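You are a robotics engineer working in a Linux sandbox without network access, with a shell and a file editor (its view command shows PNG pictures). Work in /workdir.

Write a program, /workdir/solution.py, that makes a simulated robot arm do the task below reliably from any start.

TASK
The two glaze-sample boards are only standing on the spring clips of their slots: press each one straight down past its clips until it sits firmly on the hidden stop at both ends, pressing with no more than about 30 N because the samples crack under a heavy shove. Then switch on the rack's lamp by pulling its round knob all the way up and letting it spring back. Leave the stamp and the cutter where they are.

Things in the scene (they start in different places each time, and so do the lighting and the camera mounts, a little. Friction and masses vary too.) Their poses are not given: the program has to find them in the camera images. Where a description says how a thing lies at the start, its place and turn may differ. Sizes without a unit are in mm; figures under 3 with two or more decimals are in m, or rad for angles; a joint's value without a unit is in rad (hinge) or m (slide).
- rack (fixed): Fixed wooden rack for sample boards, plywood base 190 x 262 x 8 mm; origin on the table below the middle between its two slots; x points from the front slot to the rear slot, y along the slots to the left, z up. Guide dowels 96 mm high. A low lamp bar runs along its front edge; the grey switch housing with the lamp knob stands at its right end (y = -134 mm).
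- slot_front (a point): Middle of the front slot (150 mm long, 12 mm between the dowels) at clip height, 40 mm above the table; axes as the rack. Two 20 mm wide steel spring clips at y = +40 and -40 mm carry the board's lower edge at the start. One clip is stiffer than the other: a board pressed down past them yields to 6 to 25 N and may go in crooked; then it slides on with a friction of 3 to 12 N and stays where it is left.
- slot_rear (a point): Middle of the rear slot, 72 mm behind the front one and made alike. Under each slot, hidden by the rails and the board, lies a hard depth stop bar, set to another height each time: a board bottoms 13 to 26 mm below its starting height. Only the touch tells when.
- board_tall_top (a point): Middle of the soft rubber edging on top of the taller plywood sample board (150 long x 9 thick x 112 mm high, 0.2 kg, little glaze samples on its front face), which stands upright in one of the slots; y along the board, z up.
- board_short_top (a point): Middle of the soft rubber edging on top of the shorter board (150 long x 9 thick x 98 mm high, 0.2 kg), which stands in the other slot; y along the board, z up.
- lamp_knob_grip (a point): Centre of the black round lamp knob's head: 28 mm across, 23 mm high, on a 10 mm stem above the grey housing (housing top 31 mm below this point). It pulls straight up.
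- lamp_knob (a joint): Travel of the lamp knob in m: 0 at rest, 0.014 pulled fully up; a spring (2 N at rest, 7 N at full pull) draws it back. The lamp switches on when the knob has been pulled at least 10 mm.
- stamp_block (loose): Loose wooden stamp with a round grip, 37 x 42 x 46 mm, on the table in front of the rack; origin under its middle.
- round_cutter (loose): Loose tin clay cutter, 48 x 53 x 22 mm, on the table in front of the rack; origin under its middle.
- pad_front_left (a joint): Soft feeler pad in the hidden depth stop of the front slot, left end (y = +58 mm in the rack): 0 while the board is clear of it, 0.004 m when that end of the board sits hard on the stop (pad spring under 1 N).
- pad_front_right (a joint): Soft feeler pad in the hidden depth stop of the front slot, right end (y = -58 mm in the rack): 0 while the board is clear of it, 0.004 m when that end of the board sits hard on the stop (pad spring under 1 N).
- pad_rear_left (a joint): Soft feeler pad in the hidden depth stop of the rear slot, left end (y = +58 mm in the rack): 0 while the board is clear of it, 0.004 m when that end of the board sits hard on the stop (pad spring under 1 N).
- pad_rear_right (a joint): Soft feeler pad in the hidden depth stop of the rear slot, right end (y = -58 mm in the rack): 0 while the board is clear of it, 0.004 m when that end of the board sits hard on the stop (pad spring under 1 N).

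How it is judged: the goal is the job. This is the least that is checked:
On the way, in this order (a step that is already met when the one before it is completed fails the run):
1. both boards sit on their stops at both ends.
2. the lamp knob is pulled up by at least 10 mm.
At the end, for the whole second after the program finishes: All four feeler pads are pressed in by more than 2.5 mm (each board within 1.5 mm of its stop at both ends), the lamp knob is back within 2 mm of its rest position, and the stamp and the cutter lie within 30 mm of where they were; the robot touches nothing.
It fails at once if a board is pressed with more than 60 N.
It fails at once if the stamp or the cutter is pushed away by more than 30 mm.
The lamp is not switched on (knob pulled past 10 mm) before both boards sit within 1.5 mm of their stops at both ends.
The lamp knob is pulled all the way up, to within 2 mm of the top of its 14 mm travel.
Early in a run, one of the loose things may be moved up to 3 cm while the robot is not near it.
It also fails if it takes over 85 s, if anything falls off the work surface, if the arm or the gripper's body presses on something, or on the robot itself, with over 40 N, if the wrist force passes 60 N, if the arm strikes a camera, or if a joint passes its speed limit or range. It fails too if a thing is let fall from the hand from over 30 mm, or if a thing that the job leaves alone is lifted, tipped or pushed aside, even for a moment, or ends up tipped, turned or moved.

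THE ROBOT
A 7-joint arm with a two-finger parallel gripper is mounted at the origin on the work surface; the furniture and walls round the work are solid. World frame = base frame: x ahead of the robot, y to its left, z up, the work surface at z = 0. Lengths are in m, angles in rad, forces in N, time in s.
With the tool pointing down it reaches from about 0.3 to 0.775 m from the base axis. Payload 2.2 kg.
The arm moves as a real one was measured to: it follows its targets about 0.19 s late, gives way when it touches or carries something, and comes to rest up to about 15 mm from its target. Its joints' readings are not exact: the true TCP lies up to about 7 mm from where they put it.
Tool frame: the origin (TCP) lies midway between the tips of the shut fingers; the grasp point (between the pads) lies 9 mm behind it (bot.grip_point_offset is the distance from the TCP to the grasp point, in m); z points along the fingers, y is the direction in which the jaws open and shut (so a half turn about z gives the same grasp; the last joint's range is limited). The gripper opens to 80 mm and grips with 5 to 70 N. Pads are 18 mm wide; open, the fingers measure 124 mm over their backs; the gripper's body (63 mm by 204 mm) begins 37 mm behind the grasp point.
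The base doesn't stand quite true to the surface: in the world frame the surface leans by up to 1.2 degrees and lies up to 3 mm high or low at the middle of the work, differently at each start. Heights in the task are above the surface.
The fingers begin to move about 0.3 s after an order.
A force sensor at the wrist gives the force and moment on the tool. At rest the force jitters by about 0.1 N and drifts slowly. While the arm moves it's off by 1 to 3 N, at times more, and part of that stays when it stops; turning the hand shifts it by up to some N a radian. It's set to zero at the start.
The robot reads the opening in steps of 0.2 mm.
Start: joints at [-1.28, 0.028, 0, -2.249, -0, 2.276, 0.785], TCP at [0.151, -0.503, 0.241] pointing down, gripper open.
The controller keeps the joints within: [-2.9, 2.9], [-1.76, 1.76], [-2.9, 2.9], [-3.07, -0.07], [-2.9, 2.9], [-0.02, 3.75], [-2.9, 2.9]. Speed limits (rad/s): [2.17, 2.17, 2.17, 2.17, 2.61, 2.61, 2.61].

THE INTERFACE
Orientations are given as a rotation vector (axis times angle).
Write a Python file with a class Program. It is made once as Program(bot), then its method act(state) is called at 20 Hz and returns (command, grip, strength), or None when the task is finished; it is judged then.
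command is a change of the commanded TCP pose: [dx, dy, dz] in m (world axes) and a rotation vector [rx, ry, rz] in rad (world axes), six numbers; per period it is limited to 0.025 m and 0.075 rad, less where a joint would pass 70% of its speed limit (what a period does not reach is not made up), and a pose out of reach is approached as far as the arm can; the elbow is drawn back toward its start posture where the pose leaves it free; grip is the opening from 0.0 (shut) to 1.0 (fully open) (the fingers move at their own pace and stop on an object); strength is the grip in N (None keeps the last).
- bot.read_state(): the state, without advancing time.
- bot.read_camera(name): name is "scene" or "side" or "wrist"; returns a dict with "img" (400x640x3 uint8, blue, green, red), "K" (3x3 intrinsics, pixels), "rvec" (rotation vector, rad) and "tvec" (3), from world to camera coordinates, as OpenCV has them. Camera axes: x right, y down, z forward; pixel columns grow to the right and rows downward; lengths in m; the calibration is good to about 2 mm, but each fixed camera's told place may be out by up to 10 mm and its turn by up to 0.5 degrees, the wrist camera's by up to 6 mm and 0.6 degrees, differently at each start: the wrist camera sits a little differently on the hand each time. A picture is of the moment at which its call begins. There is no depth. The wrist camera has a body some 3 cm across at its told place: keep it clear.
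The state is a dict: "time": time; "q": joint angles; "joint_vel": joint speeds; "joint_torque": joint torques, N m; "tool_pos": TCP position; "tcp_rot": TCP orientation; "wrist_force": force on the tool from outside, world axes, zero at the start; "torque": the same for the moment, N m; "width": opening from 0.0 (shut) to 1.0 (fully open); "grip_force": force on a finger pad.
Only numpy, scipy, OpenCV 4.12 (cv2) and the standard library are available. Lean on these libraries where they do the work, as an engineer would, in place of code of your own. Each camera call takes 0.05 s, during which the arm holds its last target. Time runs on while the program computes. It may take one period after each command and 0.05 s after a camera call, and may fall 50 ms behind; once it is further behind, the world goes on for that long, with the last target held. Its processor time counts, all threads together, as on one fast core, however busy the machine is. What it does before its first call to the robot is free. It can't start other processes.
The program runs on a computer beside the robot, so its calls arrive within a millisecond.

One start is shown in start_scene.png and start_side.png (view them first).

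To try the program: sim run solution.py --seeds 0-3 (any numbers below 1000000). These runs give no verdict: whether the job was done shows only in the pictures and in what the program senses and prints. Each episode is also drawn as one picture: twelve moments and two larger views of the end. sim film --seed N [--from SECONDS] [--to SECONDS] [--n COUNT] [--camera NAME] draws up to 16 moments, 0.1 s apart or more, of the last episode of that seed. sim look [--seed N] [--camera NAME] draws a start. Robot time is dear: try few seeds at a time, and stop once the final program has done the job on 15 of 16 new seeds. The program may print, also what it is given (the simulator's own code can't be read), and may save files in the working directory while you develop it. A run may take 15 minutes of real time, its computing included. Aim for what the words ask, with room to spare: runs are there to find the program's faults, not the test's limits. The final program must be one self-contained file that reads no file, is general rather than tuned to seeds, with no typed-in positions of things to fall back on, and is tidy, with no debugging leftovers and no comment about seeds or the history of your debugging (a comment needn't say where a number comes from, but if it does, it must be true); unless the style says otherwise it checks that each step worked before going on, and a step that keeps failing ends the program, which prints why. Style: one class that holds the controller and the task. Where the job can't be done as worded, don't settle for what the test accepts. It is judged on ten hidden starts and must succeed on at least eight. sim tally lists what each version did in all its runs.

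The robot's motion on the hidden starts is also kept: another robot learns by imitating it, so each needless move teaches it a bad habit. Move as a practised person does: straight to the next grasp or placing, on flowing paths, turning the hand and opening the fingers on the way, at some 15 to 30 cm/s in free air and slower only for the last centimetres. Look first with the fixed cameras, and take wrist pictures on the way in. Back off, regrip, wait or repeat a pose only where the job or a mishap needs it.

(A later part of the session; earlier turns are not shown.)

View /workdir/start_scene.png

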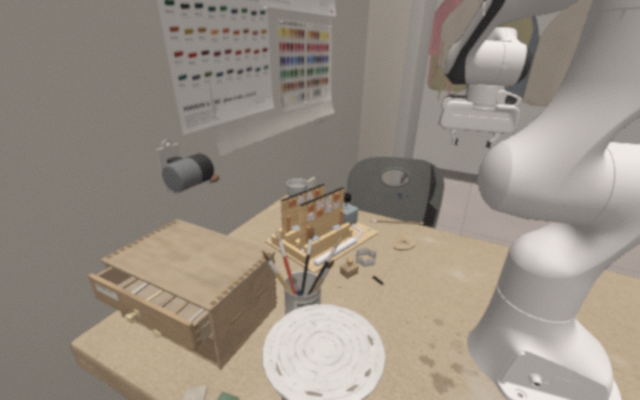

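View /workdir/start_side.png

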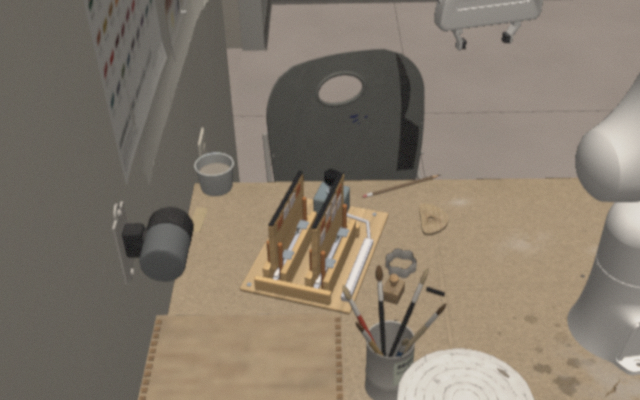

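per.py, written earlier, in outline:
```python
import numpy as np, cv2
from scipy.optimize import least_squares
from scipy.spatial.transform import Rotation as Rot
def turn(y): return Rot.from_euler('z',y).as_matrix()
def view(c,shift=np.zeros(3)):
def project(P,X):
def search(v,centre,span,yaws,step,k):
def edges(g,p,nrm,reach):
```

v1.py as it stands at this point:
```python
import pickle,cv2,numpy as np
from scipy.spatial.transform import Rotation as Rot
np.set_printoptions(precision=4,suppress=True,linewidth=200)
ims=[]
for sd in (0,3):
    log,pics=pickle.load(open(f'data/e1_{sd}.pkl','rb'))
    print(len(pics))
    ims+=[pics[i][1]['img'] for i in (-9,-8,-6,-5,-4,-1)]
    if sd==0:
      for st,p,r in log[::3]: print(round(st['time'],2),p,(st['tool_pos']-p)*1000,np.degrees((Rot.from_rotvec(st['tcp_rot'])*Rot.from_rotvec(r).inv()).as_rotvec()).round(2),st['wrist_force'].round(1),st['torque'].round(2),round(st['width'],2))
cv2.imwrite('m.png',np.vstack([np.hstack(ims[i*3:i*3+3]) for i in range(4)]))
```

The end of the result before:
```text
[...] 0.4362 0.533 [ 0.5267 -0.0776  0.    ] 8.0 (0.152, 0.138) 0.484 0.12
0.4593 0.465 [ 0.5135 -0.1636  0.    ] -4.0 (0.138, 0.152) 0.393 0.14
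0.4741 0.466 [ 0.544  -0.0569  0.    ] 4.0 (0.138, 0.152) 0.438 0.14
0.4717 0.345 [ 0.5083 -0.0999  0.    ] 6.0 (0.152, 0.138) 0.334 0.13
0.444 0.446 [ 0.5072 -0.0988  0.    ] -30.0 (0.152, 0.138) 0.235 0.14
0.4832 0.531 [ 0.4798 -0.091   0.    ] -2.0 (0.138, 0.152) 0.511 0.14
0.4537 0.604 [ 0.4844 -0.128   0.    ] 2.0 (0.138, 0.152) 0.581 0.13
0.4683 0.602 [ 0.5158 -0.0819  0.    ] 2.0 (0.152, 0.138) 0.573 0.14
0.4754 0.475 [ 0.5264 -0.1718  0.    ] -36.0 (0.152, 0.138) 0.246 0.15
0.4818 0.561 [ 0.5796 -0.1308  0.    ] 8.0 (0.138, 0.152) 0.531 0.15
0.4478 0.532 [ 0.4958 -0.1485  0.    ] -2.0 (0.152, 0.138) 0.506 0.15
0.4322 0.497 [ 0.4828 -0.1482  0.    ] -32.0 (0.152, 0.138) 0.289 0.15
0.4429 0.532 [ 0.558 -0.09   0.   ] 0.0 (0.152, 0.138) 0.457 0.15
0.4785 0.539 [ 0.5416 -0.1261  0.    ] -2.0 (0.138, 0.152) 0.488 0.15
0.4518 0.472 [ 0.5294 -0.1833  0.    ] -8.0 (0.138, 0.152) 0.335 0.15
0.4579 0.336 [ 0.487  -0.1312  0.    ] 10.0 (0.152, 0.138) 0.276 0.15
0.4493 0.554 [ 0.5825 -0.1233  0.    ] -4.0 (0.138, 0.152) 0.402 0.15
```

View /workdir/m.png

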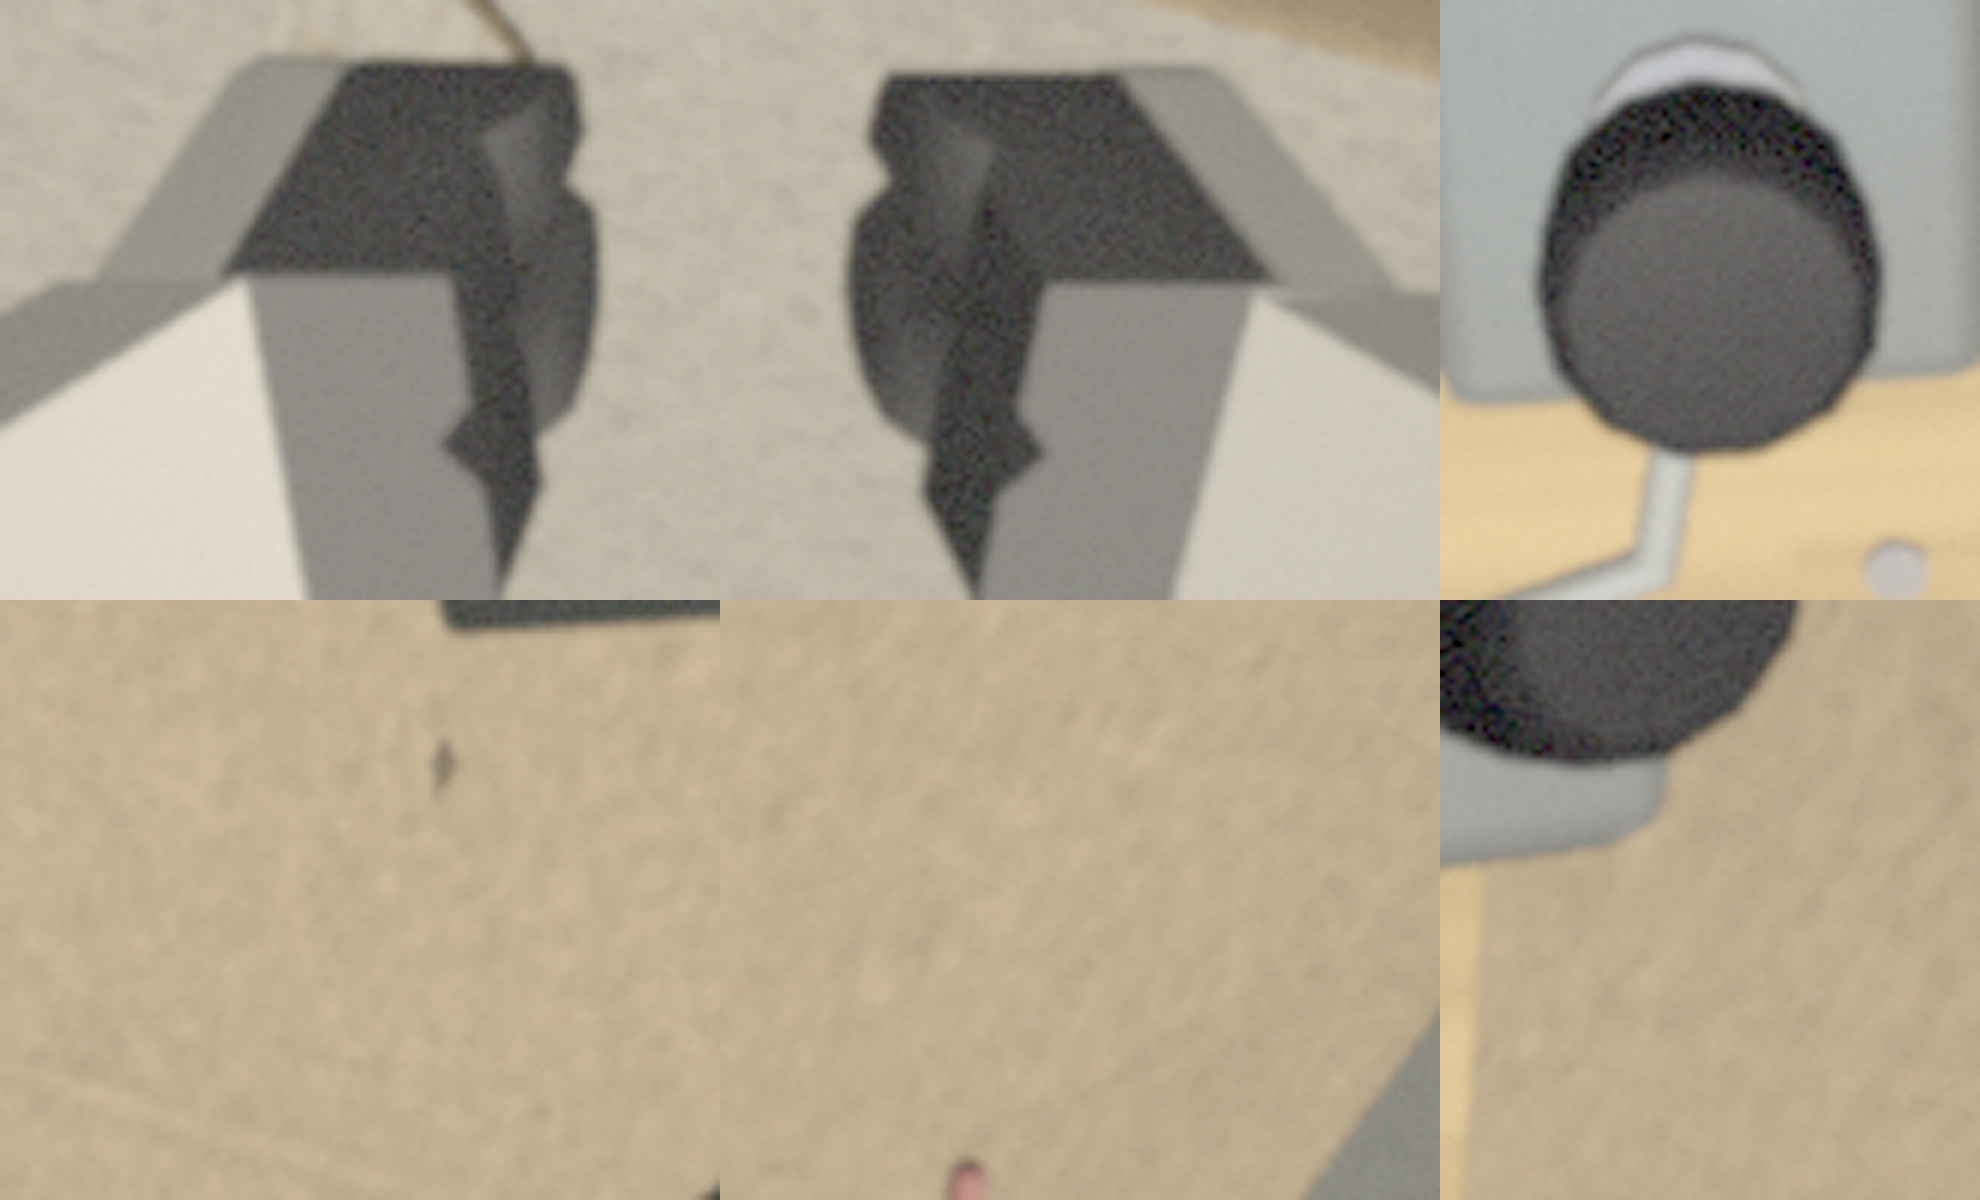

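```bash
cd /workdir; cat > t2.py <<'E'
from per import *
import pickle,glob,time
np.set_printoptions(precision=2,suppress=True,linewidth=200)
D=[pickle.load(open(f,'rb')) for f in sorted(glob.glob('data/g_*.pkl'))]
def black(img,k):
    f=cv2.GaussianBlur(img.astype(np.float32),(0,0),0.7)
    g=np.log(f[:,:,2]+10)
    hat=np.minimum(cv2.morphologyEx(g,cv2.MORPH_BLACKHAT,np.ones((k,k),np.uint8)),0.7)
    tint=g-np.log(f[:,:,0]+10)
    return hat,tint,hat*np.clip(1.6-tint/0.35,0,1)
rows=[]
for i in (0,3,5,6,10,22):
    im=D[i]['side']['img']; h,t,b=black(im,11)
    rows.append(np.vstack([cv2.resize(x[140:330,190:400],None,fx=1.5,fy=1.5) for x in [im]+[cv2.cvtColor(np.clip(y*300,0,255).astype(np.uint8),cv2.COLOR_GRAY2BGR) for y in (h,t,b)]]))
cv2.imwrite('m.png',np.hstack(rows))
# tips
out=[]
for d in D:
    c=d['wrist']; g=cv2.GaussianBlur(c['img'][:,:,2].astype(np.float32),(0,0),0.8)
    bg=np.median(g[330:,260:380]); m=(g<0.5*bg).astype(np.uint8)
    print(round(bg),[np.percentile(g[345:,a:b],[5,20]) for a,b in ((140,200),(470,530))])
E
python3 t2.py
```

View /workdir/m.png

```text
149 [array([24.33, 28.33]), array([37.87, 46.3 ])]
146 [array([24.12, 25.44]), array([24.3 , 25.71])]
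145 [array([19.23, 22.27]), array([21.51, 23.1 ])]
166 [array([25.92, 27.42]), array([25.37, 26.76])]
153 [array([25.27, 47.87]), array([20.98, 27.57])]
157 [array([38.65, 42.61]), array([37.26, 42.22])]
145 [array([23.07, 25.58]), array([21.73, 24.69])]
140 [array([20.98, 23.99]), array([19.68, 22.86])]
155 [array([25.31, 27.51]), array([27.18, 28.82])]
150 [array([31.91, 35.24]), array([37.07, 39.05])]
141 [array([26.52, 30.68]), array([24.95, 30.97])]
158 [array([23.67, 27.11]), array([28.06, 29.84])]
146 [array([31.59, 34.63]), array([28.1 , 31.84])]
136 [array([19.57, 22.22]), array([19.7 , 21.99])]
138 [array([25.87, 27.32]), array([36.49, 39.26])]
137 [array([34.31, 40.09]), array([34.4 , 38.59])]
141 [array([36.43, 39.19]), array([39.72, 41.34])]
143 [array([22.71, 26.07]), array([26.31, 29.26])]
151 [array([23.11, 24.5 ]), array([22.1 , 23.31])]
152 [array([41.8 , 55.35]), array([22.62, 28.1 ])]
147 [array([18.83, 26.  ]), array([21.21, 27.58])]
139 [array([47.49, 51.54]), array([24.59, 26.78])]
142 [array([22.93, 26.29]), array([20.89, 24.57])]
170 [array([27.58, 28.96]), array([27.5 , 28.91])]
```

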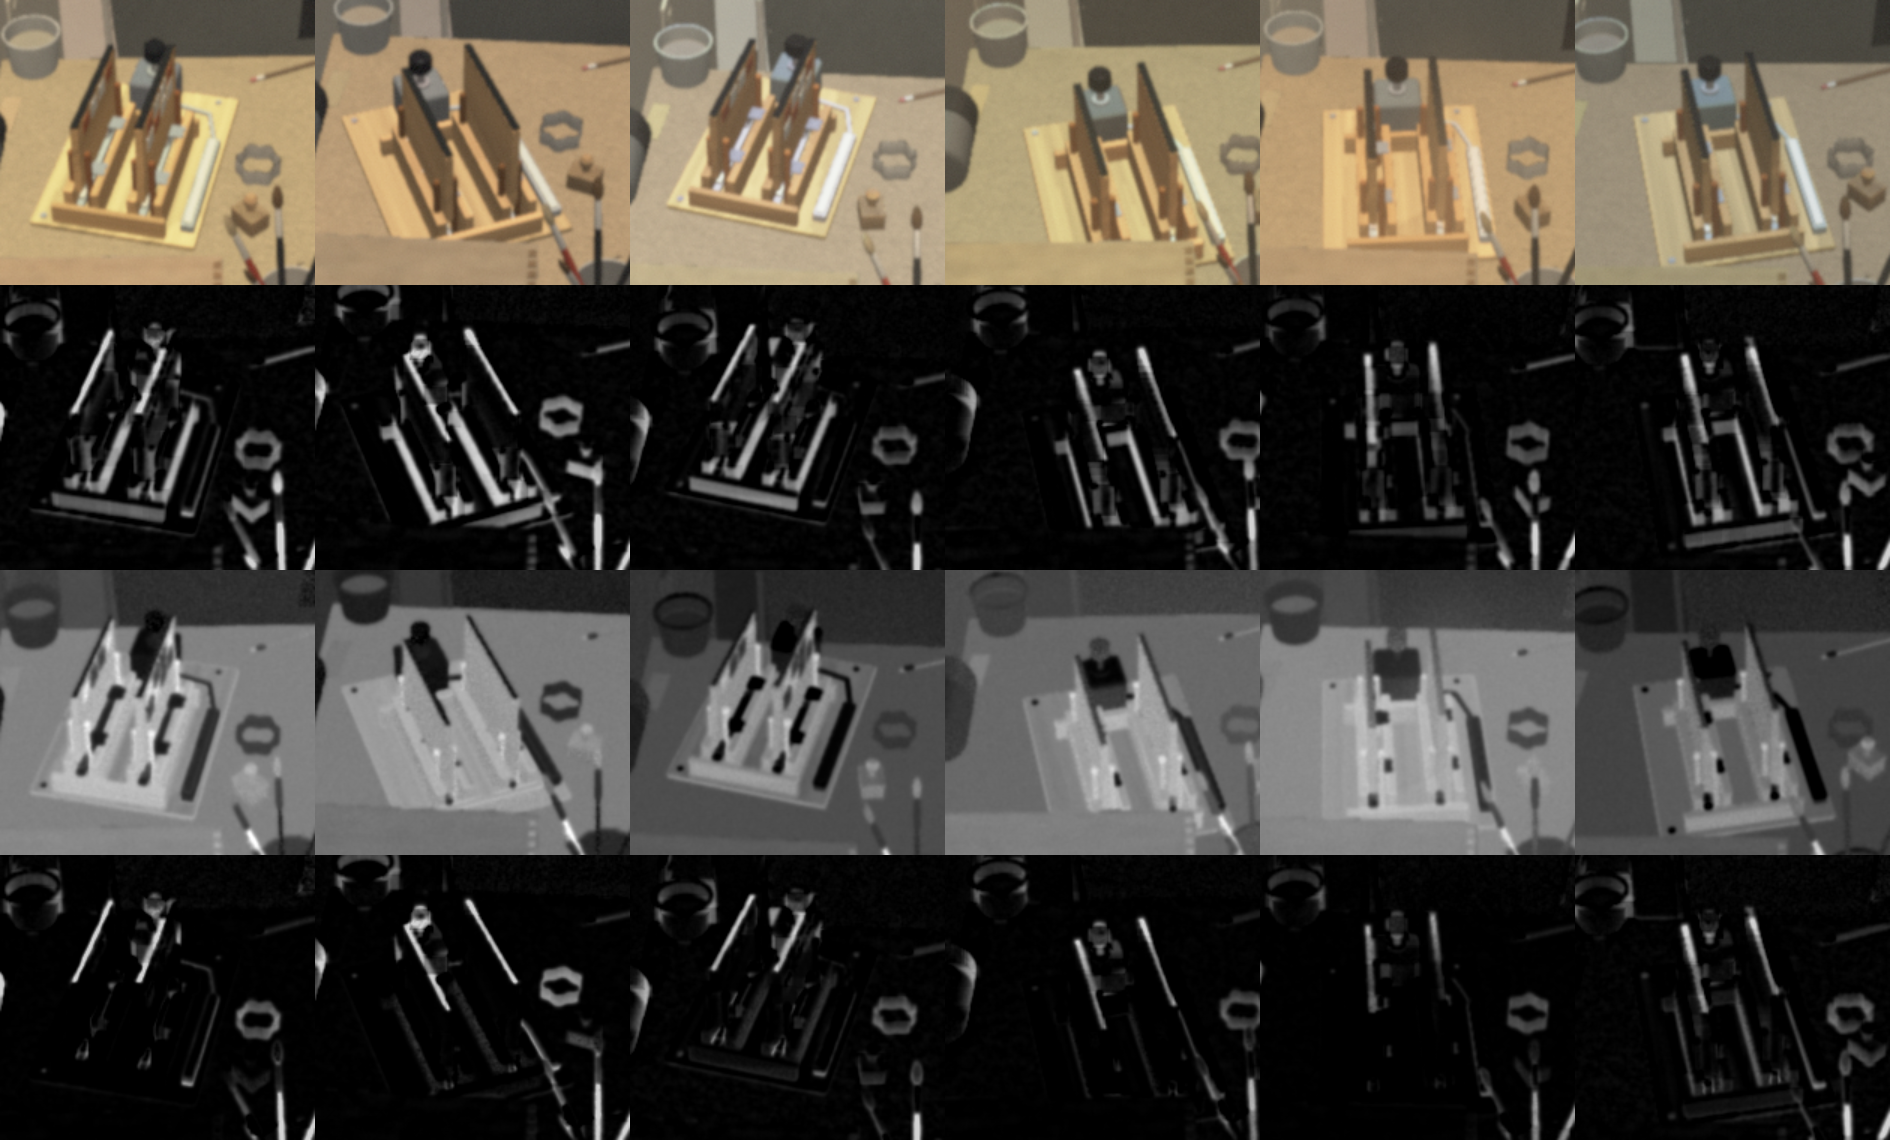

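```bash
cd /workdir; cat > per.py <<'E'
import numpy as np, cv2, itertools
from scipy.optimize import least_squares
from scipy.spatial.transform import Rotation as Rot
TOPS=(0.152,0.138)
def turn(y):
    c,s=np.cos(y),np.sin(y); return np.array([[c,-s,0],[s,c,0],[0,0,1]])
def view(c,shift=np.zeros(3)):
    R=cv2.Rodrigues(np.array(c['rvec'],float))[0]
    P=np.array(c['K'])@np.c_[R,np.ravel(c['tvec'])-shift]
    f=np.log(cv2.GaussianBlur(c['img'].astype(np.float32),(0,0),0.7)+10)
    return f[:,:,2].copy(),P,f[:,:,2]-f[:,:,0]
def project(P,X):
    q=X@P[:,:3].T+P[:,3]; return q[...,:2]/q[...,2:]
def search(v,centre,span,yaws,step,k):
    g,P,tint=v
    hat=lambda x:cv2.morphologyEx(x,cv2.MORPH_BLACKHAT,np.ones((k,k),np.uint8))
    r=np.sqrt(np.minimum(hat(g),0.8)*np.minimum(hat(tint),0.4))
    n=int((span+0.075)/step); best=[]
    for yaw in yaws:
        A=turn(yaw); line={}
        for h in TOPS:
            o=np.r_[centre[:2],h]-n*step*(A[:,0]+A[:,1])
            H=P@np.r_[np.c_[step*A[:,:2],o],[[0,0,1]]]
            im=cv2.warpPerspective(r,H,(2*n+1,2*n+1),flags=cv2.INTER_LINEAR|cv2.WARP_INVERSE_MAP)
            line[h]=cv2.blur(im,(3,int(0.15/step)|1),borderType=cv2.BORDER_CONSTANT)
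        m=round(0.036/step)
        for hf,hr in (TOPS,TOPS[::-1]):
            a,b=line[hf][:,:-2*m],line[hr][:,2*m:]
            _,sc,_,(i,j)=cv2.minMaxLoc(np.minimum(a,b)/2+(a+b)/4)
            best.append((sc,np.r_[centre[:2],0]+step*A@[i+m-n,j-n,0],yaw,(hf,hr)))
    return max(best,key=lambda b:b[0]),best
def edges(g,p,nrm,reach):
    s=np.arange(-reach-1,reach+1.1,0.25)
    pr=cv2.remap(g,(p[:,None]+s[:,None]*nrm[:,None]).astype(np.float32),None,cv2.INTER_LINEAR,borderMode=cv2.BORDER_REPLICATE)
    rise=pr[:,8:]-pr[:,:-8]
    return s[4:-4][rise.argmax(1)],rise.max(1)
def tips(c,XA=0.0085,IN=(0,0.04,-0.003),Rt=None,pt=None):
    g,P,_=view(c)
    red=c['img'][:,:,2]; mid=int(project(P,pt)[0])
    dark=(cv2.blur(red,(3,3))<0.5*np.median(red[-60:,mid-50:mid+50])).astype(np.uint8)
    dark=cv2.morphologyEx(dark,cv2.MORPH_OPEN,np.ones((7,7),np.uint8))
    obs=[]
    for side in (-1,1):
        u,v=project(P,pt+Rt@[0,side*0.044,-0.006]).astype(int)
        # innermost dark column, then top
        strip=dark[v-25:,mid::side]
        k=np.argmax(strip.sum(0)>10); ui=mid+side*k
        cols=ui+side*np.arange(8,24)
        top=v-60+np.median(dark[v-60:,cols].argmax(0))
        dv,_=edges(g,np.c_[cols,0*cols+top],np.tile([0,-1.],(16,1)),4)
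        top-=np.median(dv)
        rows=top+np.arange(26,40)
        du,_=edges(g,np.c_[0*rows+ui,rows],np.tile([-side,0.],(14,1)),4)
        obs+=[ui-side*np.median(du),top]
    R=cv2.Rodrigues(np.array(c['rvec'],float))[0]; K=np.array(c['K'])
    def res(d):
        Q=P.copy(); Q[:,3]-=K@d; r=[]
        for i,side in enumerate((-1,1)):
            r+=[project(Q,pt+Rt@(np.array(IN)*[1,side,1]))[0]-obs[2*i],project(Q,pt+Rt@[XA,side*.045,0])[1]-obs[2*i+1]]
        return r
    s=least_squares(res,np.zeros(3),x_scale=1e-3)
    return s.x,np.array(obs),s.fun,Rt.T@R.T@s.x
def box(w,l,h): return np.array(list(itertools.product((-w/2,w/2),(-l/2,l/2),(0,-h))))
a=np.linspace(0,2*np.pi,24,endpoint=False)
KNOB=np.array([(0.014*np.cos(t),0.014*np.sin(t),z) for t in a for z in (-.0115,.0115)])
def outline(v,verts,pose,sig,vmax,reaches=(10,4,3),dbg=None):
    g,P,_=v; prior=pose.copy()
    place=lambda X,p:project(P,X@turn(p[3]).T+p[:3])
    for reach in reaches:
        uv=place(verts,pose); h=cv2.convexHull(uv.astype(np.float32),returnPoints=False).ravel()
        X=[];N=[]
        for i,j in zip(h,np.roll(h,-1)):
            d=uv[j]-uv[i]; L=np.linalg.norm(d); n=int(np.clip(L/3,1,16))
            t=(np.arange(n)+1)/(n+1)
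            X.append(verts[i]+t[:,None]*(verts[j]-verts[i])); N.append(np.tile([d[1]/L,-d[0]/L],(n,1)))
        X=np.vstack(X);N=np.vstack(N); p=place(X,pose); tot=len(X)
        off,rise=edges(g,p,N,reach)
        ok=(rise>0.15)&(p>3).all(1)&(p<[636,vmax]).all(1)
        X,N,e=X[ok],N[ok],(p+off[:,None]*N)[ok]
        s=least_squares(lambda q:np.r_[((place(X,q)-e)*N).sum(1),(q-prior)/sig],pose,x_scale=[1e-3,1e-3,1e-3,1e-2],loss='soft_l1',f_scale=.7,xtol=1e-4,ftol=1e-3)
        pose=s.x
    if dbg is not None:
        for q in e: cv2.circle(dbg,tuple(q.round().astype(int)),1,(0,255,0),-1)
    r=s.fun[:-4]
    return pose,(abs(r)<1.5).sum()/tot,np.sqrt(np.mean(np.minimum(r**2,4)))
E
cat > t1.py <<'E'
from per import *
import pickle,glob,time
np.set_printoptions(precision=4,suppress=True,linewidth=200)
D=[pickle.load(open(f,'rb')) for f in sorted(glob.glob('data/g_*.pkl'))]
S=[];F={}
for d in D:
    t=time.process_time(); v=view(d['side']); b,al=search(v,np.array([.54,0,0]),0.25,np.radians(np.arange(-60,61,2.)),0.003,11)
    R=cv2.Rodrigues(np.array(d['side']['rvec']))[0]
    x,obs,fun,xt=tips(d['wrist'],Rt=Rot.from_rotvec(d['st']['tcp_rot']).as_matrix(),pt=d['st']['tool_pos']); S.append(xt*1000)
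    key=round((-R.T@np.ravel(d['side']['tvec']))[0],4);F[key]=(b,x)
    print(key,round(b[0],3),b[1][:2],np.degrees(b[2]).round(),b[3],round(max(x[0] for x in al if x[3]!=b[3]),3),round(max([0]+[x[0] for x in al if np.linalg.norm(x[1]-b[1])>.04]),3),obs.round(1),fun.round(1),(xt*1000).round(1))
print(np.mean(S,0),np.std(S,0),np.min(S,0),np.max(S,0))
ims=[]
for sd,key in ((0,.4449),(3,.4252)):
    log,pics=pickle.load(open(f'data/e1_{sd}.pkl','rb')); b,sh=F[key]; print(b)
    for st,c in pics[-7:-3]:
        t=time.process_time();v=view(c,sh); w,al=search(v,b[1],0.045,b[2]+np.radians(np.arange(-8,9,2.)),0.003,45);t1=time.process_time()
        print(round(w[0],3),w[1:],round(max(x[0] for x in al if x[3]!=w[3]),3),round(t1-t,3))
        im=c['img'].copy()
        for s,h in zip((-1,1),w[3]):
          for dims in ((.009,.15,.003),(.008,.15,.003),(.008,.15,.005)):
            try: print('   ',dims,*outline(v,box(*dims),np.r_[w[1]+turn(w[2])@[s*.036,0,h],w[2]],np.array([.02,.02,.02,.2]),325,dbg=im))
            except Exception as e: print(e)
        print('   knob',*outline(v,KNOB,np.r_[w[1]+turn(w[2])@[0,-.134,.095],w[2]],np.array([.02,.02,.02,.2]),325,(14,6,3),dbg=im),round(time.process_time()-t1,3))
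        ims.append(im)
cv2.imwrite('m.png',np.vstack([np.hstack(ims[i*2:i*2+2]) for i in range(4)]))
E
python3 t1.py
```

View /workdir/m.png

```text
0.4781 0.17 [ 0.5292 -0.155 ] -14.0 (0.152, 0.138) 0.108 0.163 [179. 339. 455. 338.] [-0.  -0.4  0.   0.4] [ 7.9  3.7 -1. ]
0.4449 0.258 [ 0.4855 -0.1268] -22.0 (0.138, 0.152) 0.147 0.162 [199.  344.  477.  293.5] [ -0.  -25.2   0.   25.2] [ 2.  -2.3 -2.3]
0.4651 0.212 [ 0.4929 -0.1288] -10.0 (0.138, 0.152) 0.166 0.135 [197. 341. 468. 343.] [ 0.   1.1 -0.  -1.1] [10.3 -0.8 -2.3]
0.4252 0.218 [ 0.5164 -0.1098] 22.0 (0.152, 0.138) 0.141 0.146 [191. 334. 473. 333.] [-0.  -0.4  0.   0.4] [ 4.9 -0.5  0.5]
0.4724 0.225 [ 0.5474 -0.1259] -22.0 (0.138, 0.152) 0.133 0.121 [199. 310. 471. 312.] [ 0.   1.1 -0.  -1.1] [ 1.5 -1.6 -5.3]
0.4633 0.124 [ 0.5453 -0.1913] -12.0 (0.152, 0.138) 0.077 0.103 [198. 317. 463. 315.] [-0.  -0.9  0.   0.9] [ 4.8 -0.3 -7.3]
0.4778 0.159 [ 0.4917 -0.09  ] 12.0 (0.152, 0.138) 0.107 0.1 [184. 335. 462. 338.] [ 0.   1.6 -0.  -1.6] [ 6.8  2.  -0.5]
0.4362 0.289 [ 0.5237 -0.078 ] 8.0 (0.152, 0.138) 0.273 0.158 [185. 333. 464. 332.] [-0.  -0.4  0.   0.4] [ 5.4  1.6 -0.6]
0.4593 0.239 [ 0.5137 -0.1606] -4.0 (0.138, 0.152) 0.198 0.168 [195. 339. 481. 338.] [-0.  -0.4  0.   0.4] [ 5.1 -2.1  2.3]
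0.4741 0.257 [ 0.544  -0.0569] 4.0 (0.138, 0.152) 0.239 0.187 [200. 333. 478. 333.] [ 0.   0.1 -0.  -0.1] [ 5.8 -2.6 -0.8]
0.4717 0.183 [ 0.508  -0.0969] 6.0 (0.152, 0.138) 0.17 0.088 [184.  335.  451.5 333.5] [-0.  -0.7  0.   0.7] [ 9.2  3.5 -4.4]
0.444 0.199 [ 0.5088 -0.1008] -32.0 (0.152, 0.138) 0.093 0.085 [201. 339. 469. 341.] [ 0.   1.1 -0.  -1.1] [10.6 -1.6 -3.6]
0.4832 0.317 [ 0.4768 -0.0908] -2.0 (0.138, 0.152) 0.309 0.218 [200. 335. 482. 337.] [ 0.   1.1 -0.  -1.1] [ 5.5 -3.1  0.8]
0.4537 0.37 [ 0.4844 -0.128 ] 2.0 (0.138, 0.152) 0.345 0.211 [187. 331. 472. 331.] [ 0.   0.1 -0.  -0.1] [3.4 0.2 1.2]
0.4683 0.37 [ 0.5158 -0.0819] 2.0 (0.152, 0.138) 0.352 0.201 [198. 340. 473. 339.] [-0.  -0.4  0.   0.4] [ 8.4 -1.6 -1.2]
0.4754 0.21 [ 0.5282 -0.173 ] -34.0 (0.152, 0.138) 0.109 0.095 [170. 333. 454. 333.] [ 0.   0.1 -0.  -0.1] [4.2 5.2 1.1]
0.4818 0.306 [ 0.5796 -0.1308] 8.0 (0.138, 0.152) 0.283 0.228 [187. 345. 467. 346.] [ 0.   0.6 -0.  -0.6] [8.6 0.9 1.1]
0.4478 0.328 [ 0.4958 -0.1485] -2.0 (0.152, 0.138) 0.312 0.218 [184.  325.  470.5 327. ] [ 0.   1.1 -0.  -1.1] [1.8 0.9 1.2]
0.4322 0.264 [ 0.4853 -0.1498] -32.0 (0.152, 0.138) 0.113 0.107 [192. 348. 475. 350.] [ 0.   1.1 -0.  -1.1] [ 8.7 -0.9  2.4]
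0.4429 0.308 [ 0.558  -0.0864] 2.0 (0.152, 0.138) 0.262 0.236 [183. 333. 457. 336.] [ 0.   1.6 -0.  -1.6] [ 7.3  2.9 -2.1]
0.4785 0.275 [ 0.543 -0.129] 0.0 (0.138, 0.152) 0.247 0.173 [191. 326. 471. 327.] [ 0.   0.6 -0.  -0.6] [ 3.6 -0.3 -0.9]
0.4518 0.173 [ 0.5294 -0.1833] -8.0 (0.138, 0.152) 0.149 0.146 [192. 333. 473. 332.] [-0.  -0.4  0.   0.4] [ 4.9 -0.7  0.1]
0.4579 0.153 [ 0.484  -0.1317] 10.0 (0.152, 0.138) 0.121 0.105 [198. 333. 468. 332.] [-0.  -0.4  0.   0.4] [ 7.9 -1.  -3.7]
0.4493 0.219 [ 0.5825 -0.1233] -4.0 (0.138, 0.152) 0.162 0.144 [190.  343.  480.  294.5] [ -0.  -24.1   0.   24.2] [-1.  -1.2  1.6]
[ 5.7267  0.0108 -0.974 ] [2.8938 2.1204 2.4415] [-0.9851 -3.0618 -7.3033] [10.5967  5.1578  2.4489]
(0.25817424058914185, array([ 0.4855, -0.1268,  0.    ]), np.float64(-0.3839724354387525), (0.138, 0.152))
0.447 (array([ 0.4905, -0.1385,  0.    ]), np.float64(-0.3839724354387525), (0.152, 0.138)) 0.428 0.023
    (0.009, 0.15, 0.003) [ 0.4551 -0.1262  0.1486 -0.3914] 0.5909090909090909 1.3552519544037898
    (0.008, 0.15, 0.003) [ 0.4553 -0.1263  0.1487 -0.3942] 1.0 0.6626846712399248
    (0.008, 0.15, 0.005) [ 0.4549 -0.1261  0.1487 -0.3956] 0.6744186046511628 1.2975135414318337
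    (0.009, 0.15, 0.003) [ 0.5204 -0.153   0.1449 -0.3974] 0.8695652173913043 0.32677482469296476
    (0.008, 0.15, 0.003) [ 0.5234 -0.1517  0.1647 -0.397 ] 0.8478260869565217 0.3049336566644681
    (0.008, 0.15, 0.005) [ 0.5229 -0.1519  0.1615 -0.398 ] 0.8723404255319149 0.27128101038185104
   knob [ 0.4313 -0.2668  0.0805 -0.2162] 1.0 0.8838958958086178 0.151
0.41 (array([ 0.4877, -0.1374,  0.    ]), np.float64(-0.3839724354387525), (0.138, 0.152)) 0.333 0.02
    (0.009, 0.15, 0.003) [ 0.4549 -0.1264  0.148  -0.395 ] 0.6744186046511628 1.3218985043664209
    (0.008, 0.15, 0.003) [ 0.4552 -0.1267  0.1483 -0.3953] 1.0 0.6397410238224233
    (0.008, 0.15, 0.005) [ 0.4547 -0.1263  0.1481 -0.3941] 0.5714285714285714 1.3568724019057712
    (0.009, 0.15, 0.003) [ 0.5234 -0.1519  0.1631 -0.3962] 0.8297872340425532 1.1311163666850859
    (0.008, 0.15, 0.003) [ 0.5235 -0.152   0.1634 -0.3969] 1.0 0.31772738534779127
    (0.008, 0.15, 0.005) [ 0.5234 -0.1519  0.1633 -0.3972] 1.0 0.5719397414461826
   knob [ 0.4267 -0.2724  0.076  -0.1401] 0.9714285714285714 0.9801410907154762 0.173
0.405 (array([ 0.4877, -0.1374,  0.    ]), np.float64(-0.3839724354387525), (0.138, 0.152)) 0.317 0.02
    (0.009, 0.15, 0.003) [ 0.4551 -0.1267  0.1482 -0.3935] 0.6428571428571429 1.36003147875158
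    (0.008, 0.15, 0.003) [ 0.4553 -0.1268  0.1484 -0.3935] 1.0 0.7141787960979556
    (0.008, 0.15, 0.005) [ 0.4549 -0.1266  0.1484 -0.3922] 0.5238095238095238 1.4330965500058082
    (0.009, 0.15, 0.003) [ 0.5234 -0.1522  0.163  -0.3969] 0.6739130434782609 1.2475886268053515
    (0.008, 0.15, 0.003) [ 0.5236 -0.1523  0.1634 -0.3962] 1.0 0.39709487247871245
    (0.008, 0.15, 0.005) [ 0.5234 -0.1522  0.1634 -0.3965] 1.0 0.7192054206579768
   knob [ 0.422  -0.2768  0.0702 -0.3625] 0.7777777777777778 1.125649930473748 0.143
0.436 (array([ 0.4732, -0.1574,  0.    ]), np.float64(-0.3839724354387525), (0.138, 0.152)) 0.28 0.025
    (0.009, 0.15, 0.003) [ 0.4388 -0.1436  0.1389 -0.3772] 0.022727272727272728 0.0014948029718607654
    (0.008, 0.15, 0.003) [ 0.439  -0.1436  0.1387 -0.3787] 0.023809523809523808 0.0011786875706125248
    (0.008, 0.15, 0.005) [ 0.4384 -0.1434  0.1393 -0.3739] 0.022222222222222223 0.0021761380997307594
    (0.009, 0.15, 0.003) [ 0.511  -0.1709  0.1533 -0.3954] 0.6274509803921569 0.7138483711818799
    (0.008, 0.15, 0.003) [ 0.5129 -0.1718  0.1587 -0.3926] 0.6326530612244898 0.8242933927601744
    (0.008, 0.15, 0.005) [ 0.5116 -0.1725  0.1571 -0.3935] 0.6274509803921569 0.9017247351647731
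   knob [ 0.4317 -0.2682  0.0979 -0.3524] 0.37142857142857144 1.0130374310688615 0.139
(0.21765166521072388, array([ 0.5164, -0.1098,  0.    ]), np.float64(0.3839724354387525), (0.152, 0.138))
0.197 (array([ 0.4549, -0.1339,  0.    ]), np.float64(0.41887902047863906), (0.138, 0.152)) 0.175 0.015
    (0.009, 0.15, 0.003) [ 0.4177 -0.1505  0.139   0.4883] 0.047619047619047616 1.5396814879589285
    (0.008, 0.15, 0.003) [ 0.4096 -0.1536  0.1079  0.4032] 0.047619047619047616 1.3893678967854575
    (0.008, 0.15, 0.005) [ 0.4173 -0.1507  0.14    0.5049] 0.047619047619047616 1.5403931424046537
    (0.009, 0.15, 0.003) [ 0.4883 -0.12    0.1544  0.4182] 0.9791666666666666 0.6516506227503428
    (0.008, 0.15, 0.003) [ 0.4884 -0.12    0.1547  0.4183] 1.0 0.5551402126603502
    (0.008, 0.15, 0.005) [ 0.4883 -0.12    0.1547  0.4186] 1.0 0.46252307113643065
   knob [ 0.5106 -0.2579  0.0957  0.4179] 0.03636363636363636 0.011273675142526423 0.096
0.351 (array([ 0.5172, -0.1032,  0.    ]), np.float64(0.3490658503988659), (0.152, 0.138)) 0.337 0.016
    (0.009, 0.15, 0.003) [ 0.4806 -0.1146  0.138   0.4162] 0.8863636363636364 0.7137420355618361
    (0.008, 0.15, 0.003) [ 0.4851 -0.1176  0.1479  0.4147] 0.8863636363636364 0.30690502220072946
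    (0.008, 0.15, 0.005) [ 0.4842 -0.1173  0.1464  0.4152] 0.8863636363636364 0.7062218655991757
    (0.009, 0.15, 0.003) [ 0.5521 -0.0867  0.1333  0.3766] 0.3333333333333333 1.2972799249266707
    (0.008, 0.15, 0.003) [ 0.5533 -0.0941  0.1497  0.3763] 0.3125 1.2693111052015835
    (0.008, 0.15, 0.005) [ 0.5531 -0.093   0.1474  0.3743] 0.2916666666666667 1.3406275405596504
   knob [ 0.5656 -0.2147  0.1134  0.9883] 0.25862068965517243 1.4910343641539798 0.124
0.509 (array([ 0.5207, -0.1046,  0.    ]), np.float64(0.41887902047863906), (0.152, 0.138)) 0.35 0.017
    (0.009, 0.15, 0.003) [ 0.4882 -0.12    0.1555  0.4123] 0.6222222222222222 1.364725665071304
    (0.008, 0.15, 0.003) [ 0.4885 -0.1199  0.1557  0.4119] 1.0 0.6110880044991412
    (0.008, 0.15, 0.005) [ 0.4882 -0.1201  0.1556  0.4129] 0.75 1.1640655077778443
    (0.009, 0.15, 0.003) [ 0.5551 -0.0899  0.143   0.4201] 1.0 0.8856317507277268
    (0.008, 0.15, 0.003) [ 0.5551 -0.0899  0.1432  0.4199] 1.0 0.32677426106261437
    (0.008, 0.15, 0.005) [ 0.5551 -0.0899  0.1432  0.4199] 1.0 0.32677426106261437
   knob [ 0.5818 -0.2453  0.069   0.4971] 0.8125 1.080205708652006 0.119
0.469 (array([ 0.5197, -0.102 ,  0.    ]), np.float64(0.3839724354387525), (0.152, 0.138)) 0.279 0.017
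    (0.009, 0.15, 0.003) [ 0.4821 -0.1162  0.1475  0.4146] 0.7708333333333334 0.946318497223834
    (0.008, 0.15, 0.003) [ 0.4874 -0.1183  0.1545  0.4118] 0.8695652173913043 0.43637502817865287
    (0.008, 0.15, 0.005) [ 0.4857 -0.1179  0.1527  0.4123] 0.46938775510204084 1.4087027981265334
    (0.009, 0.15, 0.003) [ 0.5533 -0.0841  0.1344  0.4213] 0.82 0.32259780836814717
    (0.008, 0.15, 0.003) [ 0.557  -0.0928  0.1517  0.421 ] 0.803921568627451 0.3327205219244471
    (0.008, 0.15, 0.005) [ 0.557  -0.0928  0.1517  0.421 ] 0.803921568627451 0.3327205219244471
   knob [ 0.5653 -0.1792  0.1727  0.9558] 0.09230769230769231 1.2387073920132732 0.136
```

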